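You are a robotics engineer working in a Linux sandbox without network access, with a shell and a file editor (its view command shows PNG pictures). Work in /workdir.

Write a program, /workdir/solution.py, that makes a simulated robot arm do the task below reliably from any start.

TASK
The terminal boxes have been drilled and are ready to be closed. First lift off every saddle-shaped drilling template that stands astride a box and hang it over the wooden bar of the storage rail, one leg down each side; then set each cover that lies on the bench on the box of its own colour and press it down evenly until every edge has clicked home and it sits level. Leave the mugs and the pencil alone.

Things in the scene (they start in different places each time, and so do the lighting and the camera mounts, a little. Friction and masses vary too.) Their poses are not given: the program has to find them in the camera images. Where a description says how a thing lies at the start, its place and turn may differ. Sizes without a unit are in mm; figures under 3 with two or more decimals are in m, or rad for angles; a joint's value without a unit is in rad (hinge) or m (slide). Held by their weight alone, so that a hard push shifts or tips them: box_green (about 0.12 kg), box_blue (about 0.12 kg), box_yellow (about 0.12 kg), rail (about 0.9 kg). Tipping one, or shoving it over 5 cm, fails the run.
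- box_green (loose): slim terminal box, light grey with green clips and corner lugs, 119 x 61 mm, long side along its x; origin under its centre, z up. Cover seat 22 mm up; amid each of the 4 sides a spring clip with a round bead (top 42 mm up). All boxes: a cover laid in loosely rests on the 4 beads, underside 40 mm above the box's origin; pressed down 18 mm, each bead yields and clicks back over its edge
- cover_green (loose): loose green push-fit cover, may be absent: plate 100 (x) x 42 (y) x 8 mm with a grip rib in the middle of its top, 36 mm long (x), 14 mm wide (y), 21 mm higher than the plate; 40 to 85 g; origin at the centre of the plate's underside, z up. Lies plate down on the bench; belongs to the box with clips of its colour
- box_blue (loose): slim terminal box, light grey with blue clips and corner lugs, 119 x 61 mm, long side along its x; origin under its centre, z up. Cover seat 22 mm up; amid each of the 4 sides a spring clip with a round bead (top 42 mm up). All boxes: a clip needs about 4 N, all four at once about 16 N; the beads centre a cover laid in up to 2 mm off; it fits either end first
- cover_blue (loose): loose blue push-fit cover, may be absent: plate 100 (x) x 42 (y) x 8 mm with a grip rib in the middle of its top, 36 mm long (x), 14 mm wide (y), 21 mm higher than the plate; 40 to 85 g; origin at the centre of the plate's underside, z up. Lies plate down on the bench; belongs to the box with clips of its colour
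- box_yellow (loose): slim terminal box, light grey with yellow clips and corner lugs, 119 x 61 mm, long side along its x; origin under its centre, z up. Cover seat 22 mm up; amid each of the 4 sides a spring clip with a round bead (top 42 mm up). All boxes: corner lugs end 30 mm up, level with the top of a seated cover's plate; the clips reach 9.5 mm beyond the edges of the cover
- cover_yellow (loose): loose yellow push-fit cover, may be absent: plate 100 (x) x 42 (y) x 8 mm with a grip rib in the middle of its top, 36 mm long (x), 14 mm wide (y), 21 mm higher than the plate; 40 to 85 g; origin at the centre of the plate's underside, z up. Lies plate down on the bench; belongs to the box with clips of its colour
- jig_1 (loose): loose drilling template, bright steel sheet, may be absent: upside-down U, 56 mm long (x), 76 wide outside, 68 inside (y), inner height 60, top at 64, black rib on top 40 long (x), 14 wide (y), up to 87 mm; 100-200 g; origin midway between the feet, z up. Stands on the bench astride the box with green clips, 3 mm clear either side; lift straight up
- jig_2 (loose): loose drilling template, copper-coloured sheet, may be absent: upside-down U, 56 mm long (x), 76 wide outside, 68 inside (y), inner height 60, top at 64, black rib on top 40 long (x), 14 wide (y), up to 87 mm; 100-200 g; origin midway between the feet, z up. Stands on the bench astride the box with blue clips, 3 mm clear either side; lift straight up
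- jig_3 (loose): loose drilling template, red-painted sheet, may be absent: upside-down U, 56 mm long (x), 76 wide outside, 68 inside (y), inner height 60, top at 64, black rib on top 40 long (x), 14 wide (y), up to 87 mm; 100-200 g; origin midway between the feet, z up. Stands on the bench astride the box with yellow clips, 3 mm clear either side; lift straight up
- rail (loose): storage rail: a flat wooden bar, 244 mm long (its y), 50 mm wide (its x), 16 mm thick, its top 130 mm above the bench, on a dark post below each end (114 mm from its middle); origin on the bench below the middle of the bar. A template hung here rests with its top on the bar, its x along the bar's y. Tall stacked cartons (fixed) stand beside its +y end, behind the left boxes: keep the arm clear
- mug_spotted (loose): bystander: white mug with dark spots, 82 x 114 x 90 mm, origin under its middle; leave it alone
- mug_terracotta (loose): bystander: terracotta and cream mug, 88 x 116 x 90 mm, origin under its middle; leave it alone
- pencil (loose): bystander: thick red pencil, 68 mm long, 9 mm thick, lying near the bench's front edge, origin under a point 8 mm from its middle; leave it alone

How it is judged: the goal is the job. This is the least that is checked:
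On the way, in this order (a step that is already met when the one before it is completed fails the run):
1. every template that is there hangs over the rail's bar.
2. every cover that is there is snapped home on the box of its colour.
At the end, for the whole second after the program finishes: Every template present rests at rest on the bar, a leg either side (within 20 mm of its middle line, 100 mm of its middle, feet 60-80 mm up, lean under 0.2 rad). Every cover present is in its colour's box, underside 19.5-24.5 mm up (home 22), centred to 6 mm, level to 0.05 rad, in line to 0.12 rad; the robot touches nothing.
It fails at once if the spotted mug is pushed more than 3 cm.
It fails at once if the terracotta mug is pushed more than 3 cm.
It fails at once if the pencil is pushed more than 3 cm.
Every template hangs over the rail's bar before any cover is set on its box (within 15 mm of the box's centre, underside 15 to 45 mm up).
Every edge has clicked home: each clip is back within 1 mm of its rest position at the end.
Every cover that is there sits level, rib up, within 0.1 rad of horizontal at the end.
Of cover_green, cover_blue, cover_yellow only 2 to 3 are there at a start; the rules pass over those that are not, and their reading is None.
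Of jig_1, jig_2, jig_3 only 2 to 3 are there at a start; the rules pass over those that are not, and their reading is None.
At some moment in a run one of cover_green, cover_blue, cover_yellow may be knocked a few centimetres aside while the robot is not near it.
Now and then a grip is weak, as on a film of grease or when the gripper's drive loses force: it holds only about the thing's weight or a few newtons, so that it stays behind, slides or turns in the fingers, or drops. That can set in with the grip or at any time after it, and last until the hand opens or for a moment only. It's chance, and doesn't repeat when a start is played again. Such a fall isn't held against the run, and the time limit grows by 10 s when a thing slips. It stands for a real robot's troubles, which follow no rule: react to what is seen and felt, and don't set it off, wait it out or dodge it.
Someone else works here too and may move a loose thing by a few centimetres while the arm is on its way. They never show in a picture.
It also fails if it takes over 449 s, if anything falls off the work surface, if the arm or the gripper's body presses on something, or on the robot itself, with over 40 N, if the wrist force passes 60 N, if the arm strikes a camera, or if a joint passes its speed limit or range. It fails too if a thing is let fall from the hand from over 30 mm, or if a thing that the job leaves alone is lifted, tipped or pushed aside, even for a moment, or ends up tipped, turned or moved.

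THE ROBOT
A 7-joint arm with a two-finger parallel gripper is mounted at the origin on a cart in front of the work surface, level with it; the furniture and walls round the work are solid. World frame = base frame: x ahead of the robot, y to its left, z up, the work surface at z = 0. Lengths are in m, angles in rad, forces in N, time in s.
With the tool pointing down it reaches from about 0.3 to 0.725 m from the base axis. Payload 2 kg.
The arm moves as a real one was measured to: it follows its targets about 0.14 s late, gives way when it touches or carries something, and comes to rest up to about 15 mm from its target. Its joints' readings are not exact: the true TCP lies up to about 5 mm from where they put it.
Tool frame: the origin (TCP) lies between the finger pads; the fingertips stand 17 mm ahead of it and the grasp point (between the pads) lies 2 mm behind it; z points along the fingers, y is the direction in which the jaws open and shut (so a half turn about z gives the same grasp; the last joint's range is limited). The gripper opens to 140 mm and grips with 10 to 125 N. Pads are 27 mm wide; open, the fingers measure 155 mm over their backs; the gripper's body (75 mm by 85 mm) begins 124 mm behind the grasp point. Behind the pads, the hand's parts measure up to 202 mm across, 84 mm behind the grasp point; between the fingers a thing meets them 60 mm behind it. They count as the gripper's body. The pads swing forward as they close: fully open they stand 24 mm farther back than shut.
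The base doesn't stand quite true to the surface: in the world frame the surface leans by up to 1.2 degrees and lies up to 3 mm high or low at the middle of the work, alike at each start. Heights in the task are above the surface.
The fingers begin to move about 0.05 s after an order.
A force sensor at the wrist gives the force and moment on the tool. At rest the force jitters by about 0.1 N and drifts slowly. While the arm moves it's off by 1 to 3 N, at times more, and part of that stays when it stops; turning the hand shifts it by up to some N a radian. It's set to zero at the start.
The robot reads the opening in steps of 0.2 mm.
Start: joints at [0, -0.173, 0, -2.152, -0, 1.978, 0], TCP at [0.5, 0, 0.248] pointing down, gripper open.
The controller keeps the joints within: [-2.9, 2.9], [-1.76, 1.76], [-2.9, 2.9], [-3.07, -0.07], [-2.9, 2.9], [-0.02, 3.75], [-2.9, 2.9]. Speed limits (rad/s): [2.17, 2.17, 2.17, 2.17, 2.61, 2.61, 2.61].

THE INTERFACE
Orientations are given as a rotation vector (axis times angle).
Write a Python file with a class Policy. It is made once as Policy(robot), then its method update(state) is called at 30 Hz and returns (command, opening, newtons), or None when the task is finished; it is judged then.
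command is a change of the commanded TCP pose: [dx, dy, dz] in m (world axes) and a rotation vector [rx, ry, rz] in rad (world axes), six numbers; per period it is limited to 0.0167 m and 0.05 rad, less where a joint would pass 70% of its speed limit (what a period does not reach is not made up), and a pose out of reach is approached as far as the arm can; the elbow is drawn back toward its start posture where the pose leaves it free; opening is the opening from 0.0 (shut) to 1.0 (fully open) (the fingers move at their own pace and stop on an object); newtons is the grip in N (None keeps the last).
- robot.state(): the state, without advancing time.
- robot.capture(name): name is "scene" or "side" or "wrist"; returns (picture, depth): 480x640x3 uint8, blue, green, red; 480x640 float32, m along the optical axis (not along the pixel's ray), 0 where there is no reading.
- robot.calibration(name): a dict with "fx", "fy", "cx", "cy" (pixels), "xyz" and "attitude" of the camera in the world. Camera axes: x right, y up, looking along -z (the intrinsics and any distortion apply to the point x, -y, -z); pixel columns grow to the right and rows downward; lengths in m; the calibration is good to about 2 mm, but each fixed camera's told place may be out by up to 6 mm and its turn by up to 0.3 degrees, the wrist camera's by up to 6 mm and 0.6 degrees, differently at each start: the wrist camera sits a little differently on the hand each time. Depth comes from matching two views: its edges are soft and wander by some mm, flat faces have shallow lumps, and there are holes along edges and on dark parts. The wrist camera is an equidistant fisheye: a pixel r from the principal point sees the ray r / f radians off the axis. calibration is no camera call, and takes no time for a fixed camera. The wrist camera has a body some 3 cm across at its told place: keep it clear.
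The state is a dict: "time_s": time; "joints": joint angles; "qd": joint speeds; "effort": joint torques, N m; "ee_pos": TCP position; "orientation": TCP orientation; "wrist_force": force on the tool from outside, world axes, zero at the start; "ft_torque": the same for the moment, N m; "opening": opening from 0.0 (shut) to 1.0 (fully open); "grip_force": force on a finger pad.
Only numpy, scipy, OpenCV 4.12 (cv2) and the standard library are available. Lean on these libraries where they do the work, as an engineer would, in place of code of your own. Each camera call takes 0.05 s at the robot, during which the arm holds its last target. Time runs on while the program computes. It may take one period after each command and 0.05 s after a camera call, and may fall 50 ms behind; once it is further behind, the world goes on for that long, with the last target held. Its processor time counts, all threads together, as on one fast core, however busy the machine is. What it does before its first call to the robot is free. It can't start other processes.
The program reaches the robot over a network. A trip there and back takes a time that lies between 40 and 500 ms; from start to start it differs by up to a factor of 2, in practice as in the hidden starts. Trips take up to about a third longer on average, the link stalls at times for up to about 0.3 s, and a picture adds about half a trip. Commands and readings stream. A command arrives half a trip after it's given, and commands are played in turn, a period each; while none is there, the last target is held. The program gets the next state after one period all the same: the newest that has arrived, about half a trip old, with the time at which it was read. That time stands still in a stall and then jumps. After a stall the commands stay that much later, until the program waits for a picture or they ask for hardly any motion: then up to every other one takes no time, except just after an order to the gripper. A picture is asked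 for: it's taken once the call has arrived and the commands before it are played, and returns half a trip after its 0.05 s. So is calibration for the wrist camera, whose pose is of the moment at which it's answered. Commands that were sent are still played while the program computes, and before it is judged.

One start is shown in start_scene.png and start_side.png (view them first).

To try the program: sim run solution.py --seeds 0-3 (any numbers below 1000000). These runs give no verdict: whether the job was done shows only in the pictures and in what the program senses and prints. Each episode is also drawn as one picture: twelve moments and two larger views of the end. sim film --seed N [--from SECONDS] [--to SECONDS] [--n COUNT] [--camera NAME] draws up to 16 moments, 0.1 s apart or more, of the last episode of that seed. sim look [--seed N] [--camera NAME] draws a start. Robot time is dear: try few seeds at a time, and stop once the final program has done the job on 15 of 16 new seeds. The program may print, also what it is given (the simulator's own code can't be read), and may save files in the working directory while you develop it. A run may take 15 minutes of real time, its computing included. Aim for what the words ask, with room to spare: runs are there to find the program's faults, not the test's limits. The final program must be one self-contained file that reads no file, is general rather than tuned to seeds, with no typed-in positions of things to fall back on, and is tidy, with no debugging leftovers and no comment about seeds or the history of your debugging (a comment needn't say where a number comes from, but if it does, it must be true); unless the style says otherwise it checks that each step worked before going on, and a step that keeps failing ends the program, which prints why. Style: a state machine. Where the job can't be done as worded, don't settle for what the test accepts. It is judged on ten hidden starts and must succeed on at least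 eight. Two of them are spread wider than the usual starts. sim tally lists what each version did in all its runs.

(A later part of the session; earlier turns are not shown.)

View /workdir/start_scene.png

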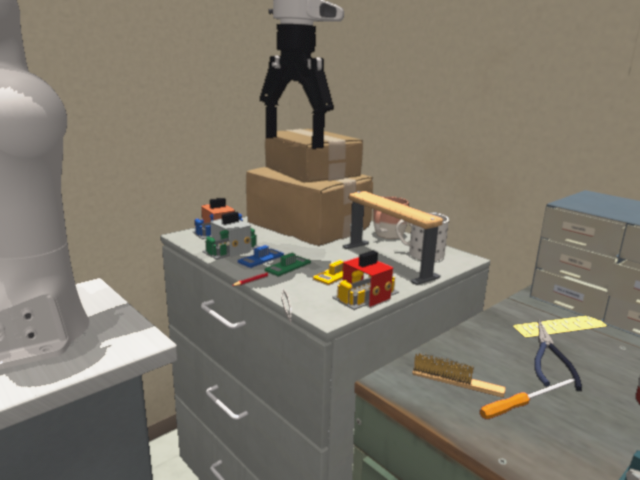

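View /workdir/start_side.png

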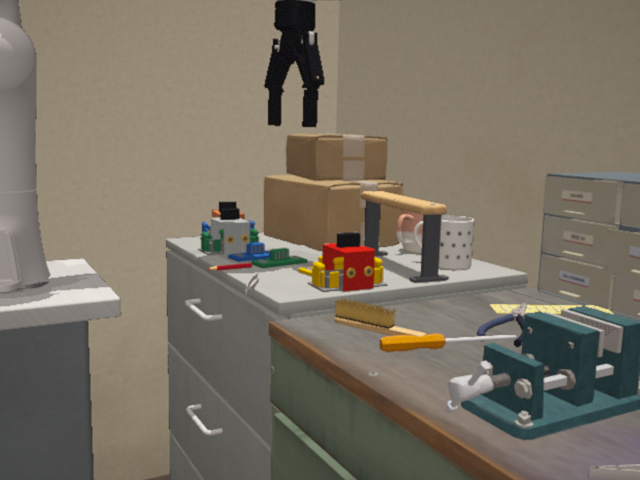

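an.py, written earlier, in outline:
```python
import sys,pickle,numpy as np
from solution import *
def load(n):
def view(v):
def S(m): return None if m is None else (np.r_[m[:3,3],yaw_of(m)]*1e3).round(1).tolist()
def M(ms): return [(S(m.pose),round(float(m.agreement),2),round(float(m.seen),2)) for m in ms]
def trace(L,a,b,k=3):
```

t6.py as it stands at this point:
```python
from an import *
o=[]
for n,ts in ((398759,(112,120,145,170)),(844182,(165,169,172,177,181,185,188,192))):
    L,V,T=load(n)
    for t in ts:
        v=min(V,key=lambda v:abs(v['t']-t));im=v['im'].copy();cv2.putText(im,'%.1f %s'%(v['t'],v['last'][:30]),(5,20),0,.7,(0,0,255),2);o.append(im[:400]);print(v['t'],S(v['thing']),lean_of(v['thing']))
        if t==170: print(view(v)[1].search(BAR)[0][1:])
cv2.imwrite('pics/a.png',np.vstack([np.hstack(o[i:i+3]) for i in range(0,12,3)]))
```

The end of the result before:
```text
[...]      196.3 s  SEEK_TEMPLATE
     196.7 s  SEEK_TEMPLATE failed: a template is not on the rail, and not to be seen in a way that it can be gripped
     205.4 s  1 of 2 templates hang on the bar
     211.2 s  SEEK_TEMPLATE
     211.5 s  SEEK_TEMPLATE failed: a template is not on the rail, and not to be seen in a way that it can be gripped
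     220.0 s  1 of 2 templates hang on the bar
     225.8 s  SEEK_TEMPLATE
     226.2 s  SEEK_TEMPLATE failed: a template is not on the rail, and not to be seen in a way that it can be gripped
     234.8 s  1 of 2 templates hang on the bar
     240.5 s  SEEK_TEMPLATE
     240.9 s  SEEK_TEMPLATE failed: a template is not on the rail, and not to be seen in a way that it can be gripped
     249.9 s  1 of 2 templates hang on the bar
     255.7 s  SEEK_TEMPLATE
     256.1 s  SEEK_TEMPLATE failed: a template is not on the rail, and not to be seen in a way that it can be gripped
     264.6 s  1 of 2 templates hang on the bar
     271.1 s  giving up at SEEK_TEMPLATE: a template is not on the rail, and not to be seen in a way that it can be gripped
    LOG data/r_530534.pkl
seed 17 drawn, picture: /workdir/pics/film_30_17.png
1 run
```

```bash
cd /workdir; cat > t6.py <<'E'
from an import *
o=[]
for n,ts in ((531546,(6,22,25,32,53,57,77,106,109,112)),(530534,(56,86,91,172,176))):
    L,V,T=load(n)
    for t in ts:
        v=min(V,key=lambda v:abs(v['t']-t));im=v['im'].copy();cv2.putText(im,'%.1f %s'%(v['t'],v['last'][:30]),(5,20),0,.7,(0,0,255),2);o.append(im[:400]);w,s=view(v)
        print(round(v['t']),'hand',S(inv(v['bench'])@v['hand']),'rail',S(v['rail']),M(s.search(BAR,near=v['rail'])),None if v['rail'] is None else M([s.refine(BAR,v['rail'])]),difference(v['bench'],V[1]['bench'])*1e3)
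cv2.imwrite('pics/a.png',np.vstack([np.hstack(o[i:i+3]) for i in range(0,15,3)]))
E
python3 t6.py
```

View /workdir/pics/a.png

```text
6 hand [500.6, -1.0, 247.1, 1.6] rail None [([690.2, -128.5, 0.0, 1495.3], 0.98, 0.63)] None [ 0.0  0.0 -2.2 -0.3  0.6  0.0]
22 hand [552.2, -81.3, 226.3, 1494.5] rail [690.2, -128.5, 0.0, 1496.2] [([710.1, -134.7, 0.0, 1488.3], 0.97, 0.95)] [([710.0, -134.7, 0.0, 1488.9], 0.97, 0.95)] [ 0.0  0.0 -0.7 -1.5  3.3  0.0]
25 hand [717.6, -63.8, 221.2, 1489.6] rail [710.1, -134.7, 0.0, 1488.4] [([712.4, -132.7, 0.0, 1484.6], 0.97, 0.7)] [([712.3, -133.0, 0.0, 1485.7], 0.97, 0.7)] [ 0.0  0.0 -1.0 -0.4  3.0  0.0]
33 hand [575.1, -58.0, 264.8, 1492.3] rail [710.1, -134.7, 0.0, 1488.4] [([710.3, -133.9, 0.0, 1494.7], 0.95, 0.71)] [([710.3, -133.9, 0.0, 1496.0], 0.95, 0.71)] [ 0.0  0.0 -0.4 -0.2  3.9  0.0]
55 hand [572.4, -89.5, 223.5, 1497.0] rail [710.3, -133.9, 0.0, 1495.1] [([710.6, -133.8, 0.0, 1492.2], 0.96, 0.72)] [([710.7, -133.7, 0.0, 1492.9], 0.96, 0.72)] [ 0.0  0.0 -0.6 -0.6  3.4  0.0]
58 hand [707.7, -66.1, 223.7, 1495.1] rail [710.6, -133.8, 0.0, 1492.2] [([737.9, -130.4, 0.0, 1411.1], 0.97, 0.65)] [([737.5, -130.6, 0.0, 1416.1], 0.97, 0.65)] [ 0.0  0.0 -1.3 -0.0  2.8  0.0]
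77 hand [628.0, -41.8, 266.9, 1390.6] rail [744.7, -133.6, 0.0, 1389.3] [([738.4, -132.8, 0.0, 1411.3], 0.93, 0.72)] [([738.4, -132.9, 0.0, 1411.0], 0.93, 0.72)] [ 0.0  0.0 -0.8 -0.1  3.3  0.0]
103 hand [750.1, -139.6, 217.8, 1416.3] rail [738.3, -133.1, 0.0, 1417.3] [([740.3, -133.1, 0.0, 1407.0], 0.97, 0.41)] [([740.2, -133.1, 0.0, 1408.1], 0.97, 0.41)] [ 0.0  0.0 -0.5 -0.0  3.2  0.0]
112 hand [620.2, -75.6, 221.1, 1417.2] rail [738.3, -133.1, 0.0, 1417.3] [([630.3, -34.5, 0.0, -891.1], -1.0, 0.0)] [([720.3, -58.6, 0.0, 1523.6], -1.0, 0.0)] [ 0.0  0.0 -0.8 -0.5  3.0  0.0]
112 hand [620.2, -75.6, 221.1, 1417.2] rail [738.3, -133.1, 0.0, 1417.3] [([630.3, -34.5, 0.0, -891.1], -1.0, 0.0)] [([720.3, -58.6, 0.0, 1523.6], -1.0, 0.0)] [ 0.0  0.0 -0.8 -0.5  3.0  0.0]
56 hand [474.7, -83.9, 265.7, 1585.8] rail [616.6, -145.8, 0.0, 1586.4] [([616.6, -144.6, 0.0, -1558.7], 0.95, 0.93)] [([616.6, -144.5, 0.0, 1584.2], 0.95, 0.93)] [ 0.0  0.0 -2.2 -5.9  1.8  0.0]
87 hand [499.2, -0.6, 245.4, 2.1] rail [616.4, -146.1, 0.0, 1584.8] [([616.0, -140.9, 0.0, -1552.1], 0.98, 0.58)] [([616.1, -141.3, 0.0, 1591.0], 0.98, 0.58)] [ 0.0  0.0 -2.9  0.2  0.4  0.0]
90 hand [474.5, 82.0, 152.4, -313.8] rail [616.4, -146.1, 0.0, 1584.8] [([617.9, -211.3, 0.0, -1511.2], 0.88, 0.0)] [([613.3, -146.2, 0.0, 1588.2], 0.79, 0.0)] [ 0.0  0.0 -4.4  1.2 -1.2 -0.0]
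171 hand [617.6, -113.3, 221.3, 1590.4] rail [616.5, -146.7, 0.0, 1585.4] [([618.9, -144.6, 0.0, -1549.2], 0.96, 0.55)] [([618.8, -144.7, 0.0, 1594.0], 0.96, 0.55)] [ 0.0  0.0 -2.1 -4.7  1.7  0.0]
179 hand [475.3, -109.1, 224.2, 1586.4] rail [616.5, -146.7, 0.0, 1585.4] [([572.3, -146.4, 0.0, -1520.8], 0.97, 0.87)] [([572.5, -146.4, 0.0, 1620.0], 0.97, 0.87)] [ 0.0  0.0 -2.3 -5.9  1.6  0.0]
```

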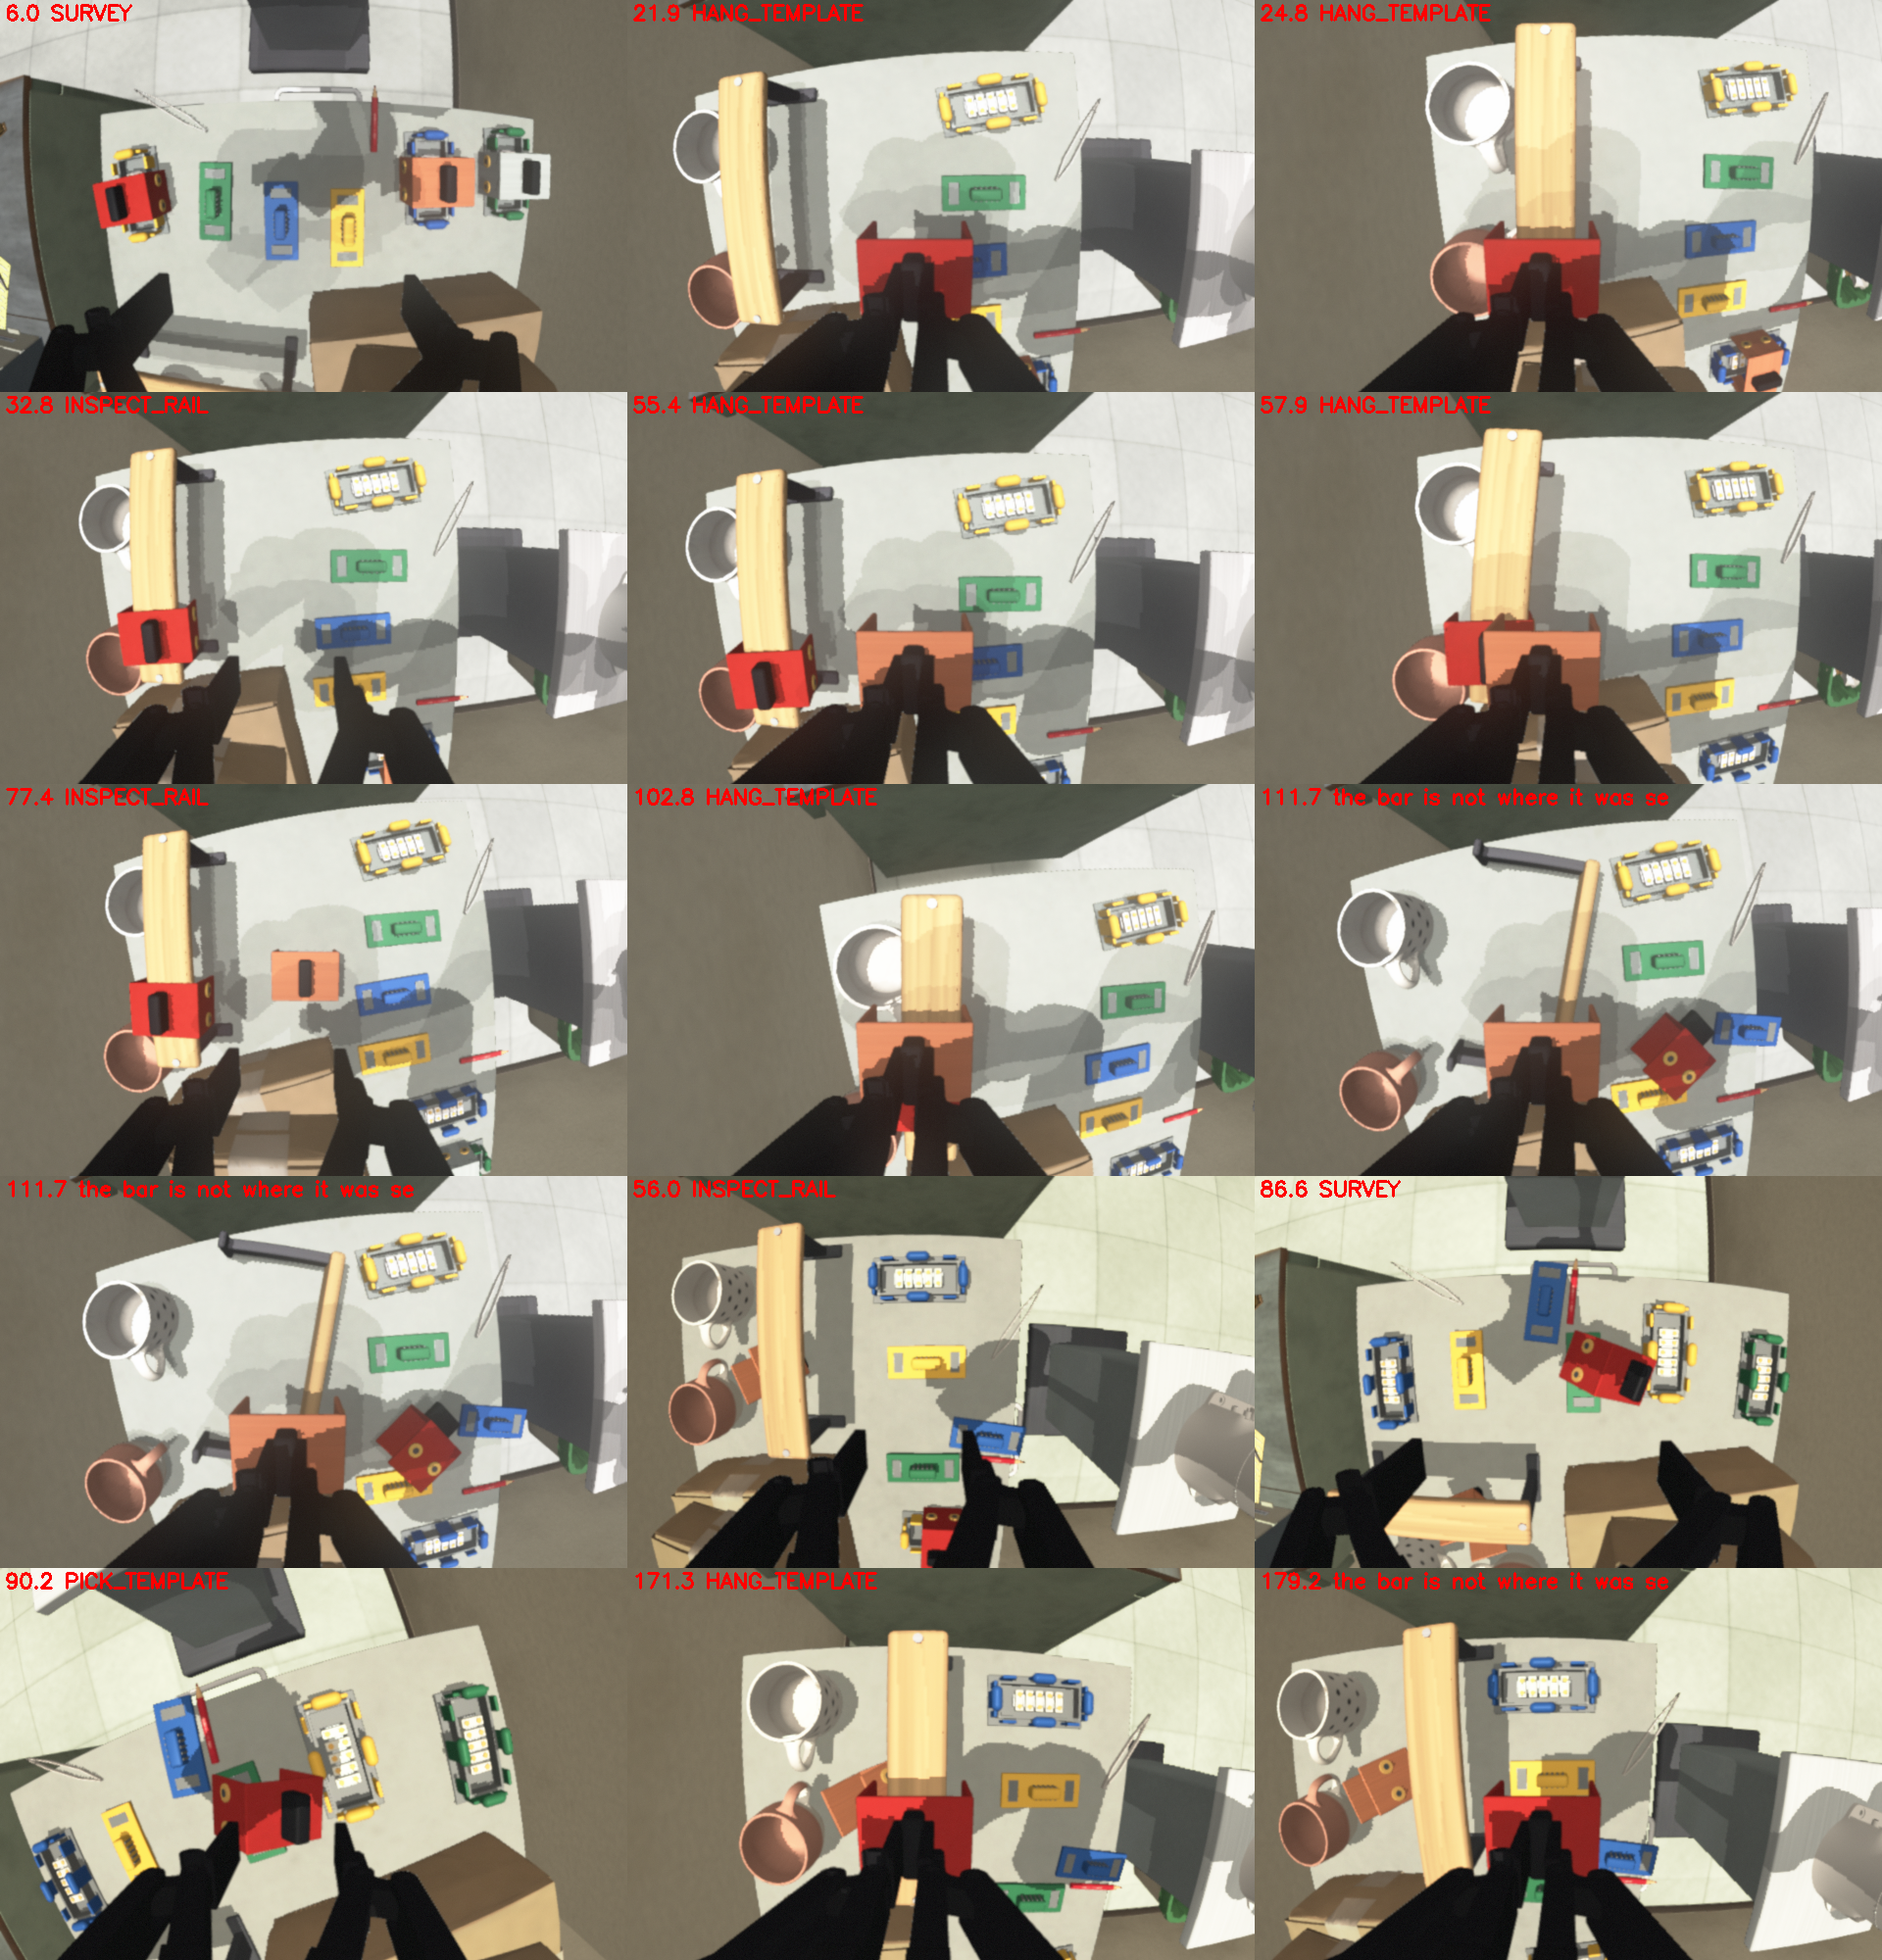

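```bash
cd /workdir; python3 an.py 531546 t 25 31 7 | cut -c1-200;  python3 an.py 531546 t 104 110.5 8 | cut -c1-200; cat > t6.py <<'E'
from an import *
L,V,T=load(531546);o=[]
for t in (22,25,33,55):
    v=min(V,key=lambda v:abs(v['t']-t));w,s=view(v);r=facing(s.search(BAR,near=v['rail'])[0].pose,1.57)
    print(t,[(S(inv(r)@m.pose),np.round(m[1:],2)) for m in s.search(TEMPLATE,base=.07,near=r,within=.12,count=1)])
    f=s.find_leaning(TEMPLATE);print(None if f is None else (S(inv(r)@f),(inv(r)@f)[2,:2]*1e3))
    p=transform(inv(r),s.points[w.valid]);p=p[np.argsort(p[:,2])];im=np.zeros((300,300,3),np.uint8);k=(abs(p[:,:2]).max(1)<.149)&(p[:,2]<.16)&(p[:,2]>-.01)
    im[((p[k,0]+.15)*1e3).astype(int),((p[k,1]+.15)*1e3).astype(int)]=cv2.applyColorMap(np.uint8(np.clip(p[k,2]/.16*255,0,255))[:,None],cv2.COLORMAP_TURBO)[:,0]
    im[::4,[150-41,150-34,150-25]]=255;o.append(cv2.resize(im,None,fx=2,fy=2,interpolation=0))
cv2.imwrite('pics/a.png',np.vstack([np.hstack(o[:2]),np.hstack(o[2:])]))
E
python3 t6.py
```

View /workdir/pics/a.png

```text
 25.01 p [717.8 -66.0 221.5] err [ 0.2  0.0  3.1 -9.6 -4.5 -1.2] bias [-0.3 -0.2  0.7 -0.6 -0.3 -0.2] F [ 2.6  2.8 -1.5] gap 10.9 61
 25.25 p [717.8 -66.1 221.5] err [ 0.4  0.2  2.6 -9.4 -4.5 -1.1] bias [-0.8 -0.6  1.9 -1.7 -0.7 -0.5] F [ 2.5  2.8 -1.4] gap 10.9 61
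 25.48 p [718.4 -65.3 220.5] err [-0.2 -0.6  3.6 -8.6 -4.3 -2.2] bias [-1.2 -1.0  3.0 -2.7 -1.1 -1.0] F [ 2.2  2.7 -1.6] gap 10.9 61
 25.72 p [718.2 -65.2 220.1] err [ 0.0 -0.7  4.0 -7.1 -5.1 -2.3] bias [-1.2 -1.2  4.2 -3.5 -1.6 -1.7] F [ 2.5  2.7 -1.0] gap 10.9 61
 25.94 p [717.9 -65.8 219.8] err [ 0.3 -0.1  4.3 -5.9 -5.9 -1.6] bias [-1.1 -1.3  5.4 -4.2 -2.2 -2.3] F [ 2.6  2.8 -1.5] gap 10.9 61
 26.18 p [718.0 -66.2 220.6] err [ 0.2  0.3  3.5 -4.6 -4.9 -1.3] bias [-1.1 -1.2  6.5 -4.7 -2.8 -2.7] F [ 3.0  2.7 -1.6] gap 10.9 61
 26.42 p [718.2 -66.5 222.0] err [ 0.0  0.6 -0.8 -3.2 -3.1 -0.9] bias [-1.0 -1.1  6.9 -5.1 -3.2 -3.0] F [ 2.7  3.1 -1.8] gap 10.9 61
 26.65 p [718.4 -66.5 223.0] err [-0.2  0.7 -6.9 -2.1 -1.7 -0.5] bias [-1.1 -0.9  6.9 -5.4 -3.4 -3.2] F [ 2.6  3.0 -1.8] gap 10.9 61
 26.88 p [718.5 -66.3 220.5] err [-0.4  0.6 -9.6 -1.3 -1.6 -0.2] bias [-1.2 -0.7  6.9 -5.6 -3.6 -3.3] F [ 3.3  2.9 -1.1] gap 10.9 61
 27.11 p [718.4 -66.1 214.8] err [-0.2  0.4 -9.0 -0.6 -2.0 -0.1] bias [-1.2 -0.6  6.9 -5.7 -3.8 -3.4] F [ 2.7  2.9 -1.0] gap 10.9 61
 27.35 p [718.4 -66.1 209.2] err [ -0.2   0.4 -12.3  -0.0  -2.0   0.0] bias [-1.3 -0.6  6.9 -5.7 -4.0 -3.4] F [ 1.7  2.7 -1.2] gap 10.9 61
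 27.57 p [718.4 -66.0 204.2] err [ -0.2   0.5 -19.0   0.6  -1.6  -0.1] bias [-1.4 -0.5  6.9 -5.7 -4.2 -3.4] F [ 2.8  2.6 -0.5] gap 10.9 61
 27.82 p [718.4 -65.9 195.0] err [ -0.2   0.6 -21.4   1.1  -0.3  -0.1] bias [-1.5 -0.4  6.9 -5.6 -4.2 -3.4] F [ 3.3  3.2 -1.4] gap 10.9 61
 28.05 p [717.4 -65.8 183.4] err [  0.8   0.5 -20.1   1.5  -0.9  -0.1] bias [-1.4 -0.3  6.9 -5.4 -4.3 -3.5] F [ 2.2  3.3 -1.4] gap 10.9 61
 28.27 p [717.1 -65.7 172.6] err [  1.0   0.5 -14.7   1.7  -0.9  -0.1] bias [-1.0 -0.2  6.9 -5.2 -4.4 -3.5] F [ 2.3  3.7 -0.3] gap 10.9 61
 28.51 p [717.8 -66.2 164.0] err [ 0.4  1.0 -8.6  2.5  0.3  0.5] bias [-0.8 -0.0  6.9 -5.0 -4.5 -3.5] F [1.8 2.6 2.7] gap 10.9 61
 28.75 p [718.8 -66.2 164.0] err [-0.7  1.0 -9.9  2.9  3.5  0.3] bias [-0.9  0.3  6.9 -4.8 -4.2 -3.3] F [1.6 2.8 3.9] gap 10.9 61
 28.98 p [719.1 -66.5 163.8] err [ -1.0   1.3 -10.8   3.2   4.8   0.6] bias [-1.2  0.6  6.9 -4.4 -3.8 -3.2] F [1.6 2.5 3.6] gap 10.9 61
 29.21 p [719.1 -66.5 163.6] err [ -1.0   1.4 -11.2   3.3   4.7   0.7] bias [-1.5  1.0  6.9 -4.1 -3.3 -3.0] F [1.3 2.6 4.6] gap 10.9 61
 29.44 p [719.2 -66.7 163.4] err [ -1.1   1.5 -10.9   3.5   5.3   0.9] bias [-1.8  1.4  6.9 -3.8 -2.7 -2.7] F [0.8 2.5 5.4] gap 10.9 61
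 29.68 p [719.3 -66.6 163.4] err [-1.1  1.4 -0.0  3.5  5.3  0.7] bias [-1.9  1.5 -4.0 -3.6 -2.6 -2.7] F [0.8 2.4 5.6] gap 10.9 61
 29.92 p [719.0 -66.3 162.6] err [-0.9  1.1  0.8  3.5  4.8  0.3] bias [-1.9  1.5 -4.0 -3.6 -2.6 -2.7] F [3.0 3.1 0.8] gap 23.0 0
 30.15 p [717.7 -65.4 158.7] err [ 0.4  0.1 17.6  3.7  2.3 -0.2] bias [-1.9  1.5 -4.0 -3.6 -2.6 -2.7] F [1.8 2.3 3.4] gap 40.0 2
 30.38 p [717.8 -65.3 159.1] err [ 0.4 -0.2 42.7  3.7  2.6 -0.3] bias [-1.9  1.5 -4.0 -3.6 -2.6 -2.7] F [2.2 2.4 1.2] gap 40.0 1
 30.62 p [716.9 -64.9 170.3] err [-5.3 -0.5 37.9  3.4 -1.9 -0.9] bias [-1.7  1.5 -3.8 -3.3 -2.4 -2.6] F [ 1.9  0.7 -0.4] gap 40.0 0
 30.84 p [717.1 -65.1 195.3] err [-43.7   0.9  29.9   3.9   2.2  -0.9] bias [-1.2  1.0 -2.7 -2.4 -1.7 -1.9] F [2.5 1.5 2.0] gap 42.4 0
104.02 p [ 748.9 -144.2  219.0] err [-9.9 -0.5  4.3 -0.4 -1.5  0.8] bias [-5.9 -3.0  5.9 -0.3 -2.0  1.4] F [ 2.2  2.5 -1.4] gap 11.1 61
104.29 p [ 747.5 -144.6  219.8] err [-8.5 -0.1  3.5 -0.5 -1.7  0.5] bias [-7.3 -3.1  7.2 -0.4 -2.2  1.6] F [ 2.2  2.5 -1.5] gap 11.1 61
104.56 p [ 746.2 -144.8  221.3] err [-7.2  0.1  2.0 -0.5 -1.5  0.3] bias [-8.7 -3.0  8.2 -0.4 -2.4  1.7] F [ 2.3  2.6 -1.5] gap 11.1 61
104.82 p [ 744.9 -144.9  222.5] err [-5.8  0.2  0.8 -0.6 -1.3  0.3] bias [-10.0  -3.0   8.6  -0.5  -2.6   1.8] F [ 2.7  2.5 -1.7] gap 11.1 61
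105.09 p [ 743.6 -144.8  223.2] err [-4.6  0.1  0.0 -0.6 -1.0  0.2] bias [-11.4  -2.9   8.7  -0.5  -2.7   1.9] F [ 2.7  2.7 -1.9] gap 11.1 61
105.34 p [ 742.4 -144.8  223.4] err [-3.3  0.1 -0.2 -0.6 -0.9  0.2] bias [-12.7  -2.9   8.7  -0.6  -2.8   2.0] F [ 2.7  2.4 -1.8] gap 11.1 61
105.62 p [ 741.0 -144.8  223.5] err [-2.0  0.1 -1.0 -0.7 -0.7  0.1] bias [-13.5  -2.9   8.6  -0.7  -2.9   2.0] F [ 2.7  2.2 -1.4] gap 11.1 61
105.88 p [ 739.7 -144.7  223.4] err [-0.7  0.1 -6.8 -0.8 -1.0  0.1] bias [-13.9  -2.8   8.6  -0.8  -3.0   2.1] F [ 2.8  2.4 -1.3] gap 11.1 61
106.15 p [ 739.4 -144.7  221.0] err [ -0.4   0.1 -10.3  -0.6   0.3   0.1] bias [-14.1  -2.8   8.6  -0.9  -3.1   2.1] F [ 2.1  1.9 -1.9] gap 11.1 61
106.42 p [ 739.1 -144.9  214.3] err [-0.1  0.3 -9.4 -0.7 -0.2  0.3] bias [-14.1  -2.8   8.6  -0.9  -3.1   2.2] F [ 2.3  2.3 -1.6] gap 11.1 61
106.69 p [ 738.9 -144.9  208.2] err [  0.1   0.5 -13.8  -0.7  -0.3   0.3] bias [-14.1  -2.7   8.6  -1.0  -3.1   2.3] F [ 2.4  2.7 -1.8] gap 11.1 61
106.96 p [ 738.9 -145.0  201.8] err [  0.1   0.7 -20.8  -0.6   0.4   0.4] bias [-14.1  -2.5   8.6  -1.1  -3.1   2.5] F [ 2.4  2.6 -1.2] gap 11.1 61
107.22 p [ 739.2 -145.3  189.0] err [ -0.2   1.2 -21.3  -0.4   0.8   0.7] bias [-14.1  -2.3   8.6  -1.2  -3.0   2.7] F [ 3.5  2.4 -1.7] gap 11.1 61
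107.48 p [ 739.1 -145.5  175.2] err [ -0.1   1.5 -16.3  -0.4   0.3   0.8] bias [-14.2  -1.9   8.6  -1.2  -2.9   2.9] F [ 1.6  2.2 -1.6] gap 11.1 61
107.73 p [ 739.3 -145.5  172.6] err [ -0.4   1.5 -17.4   0.6   6.7   1.0] bias [-14.3  -1.4   8.6  -1.2  -2.5   3.2] F [1.7 2.4 4.2] gap 11.1 61
108.02 p [ 738.9 -145.2  172.2] err [  0.1   1.2 -17.6   1.3  11.2   1.0] bias [-14.3  -1.0   8.6  -1.1  -1.3   3.6] F [1.4 2.6 5.9] gap 11.1 61
108.29 p [ 738.7 -145.0  172.0] err [ 0.2  1.0  0.1  1.3 12.4  0.8] bias [-14.3  -0.6  -8.8  -0.9   0.1   3.9] F [1.1 2.6 6.9] gap 11.1 62
108.55 p [ 738.8 -144.9  172.0] err [ 0.2  0.8  9.7  1.2 12.6  0.7] bias [-14.2  -0.3  -8.8  -0.8   1.6   4.1] F [1.3 2.6 6.8] gap 11.1 62
108.83 p [ 738.7 -144.8  172.3] err [ 0.3  0.5 29.2  1.1 12.2  0.6] bias [-14.1  -0.0  -8.8  -0.6   3.1   4.3] F [2.2 1.9 3.7] gap 11.1 61
109.09 p [ 736.3 -143.9  174.2] err [ 2.7 -0.6 46.2 -1.6  0.6 -0.2] bias [-13.8   0.1  -8.8  -0.6   4.0   4.4] F [ 1.9  1.9 -1.9] gap 11.1 61
109.34 p [ 733.6 -142.9  188.3] err [  5.4  -1.7  39.9  -4.1 -10.2  -1.3] bias [-12.5  -0.3  -8.8  -1.1   3.2   4.1] F [ 2.1  1.6 -1.7] gap 11.1 61
109.61 p [ 734.4 -142.7  209.1] err [-20.5  10.4  19.3  -4.1  -9.1  -2.5] bias [-10.1  -0.2  -7.1  -0.9   2.6   3.4] F [ 1.9  2.5 -0.6] gap 11.1 61
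109.89 p [ 736.5 -143.0  213.5] err [-79.1  38.2  15.3  -3.3  -5.5  -2.8] bias [-4.8 -0.1 -3.4 -0.4  1.2  1.6] F [ 2.8  2.1 -1.3] gap 11.1 61
110.16 p [ 728.7 -134.5  210.7] err [-116.5   51.8   18.3   -3.1   13.7    1.9] bias [-0.6 -0.0 -0.4 -0.1  0.2  0.2] F [ 6.4  1.5 -2.7] gap 11.1 61
110.42 p [ 687.1 -107.2  223.3] err [-81.5  27.8   5.7  -3.6  20.8   4.9] bias [-0.0  0.0  0.0  0.0  0.0  0.0] F [ 2.6  2.4 -2.0] gap 11.1 61
22 [([72.2, 2.2, 70.0, -1843.8], array([ 0.5,  0.7, -1.0,  0.0], dtype=float32))]
([41.1, 162.4, 142.7, -12.1], array([9.0, 8.6]))
25 [([-0.9, 0.2, 70.0, -1385.1], array([ 0.5,  0.7, -1.0,  0.0], dtype=float32))]
([70.6, 1.2, 137.6, -5.7], array([16.8,  8.6]))
33 [([63.1, 6.3, 70.0, -1092.6], array([ 0.6,  0.6, -0.3,  0.4], dtype=float32))]
([69.0, -10.5, 75.1, 17.1], array([  -9.7, -181.3]))
55 [([62.0, 7.5, 70.0, -920.8], array([ 0.6,  0.6, -0.1,  0.5], dtype=float32))]
([32.9, 141.6, 140.8, 5.6], array([-6.7,  6.3]))
```

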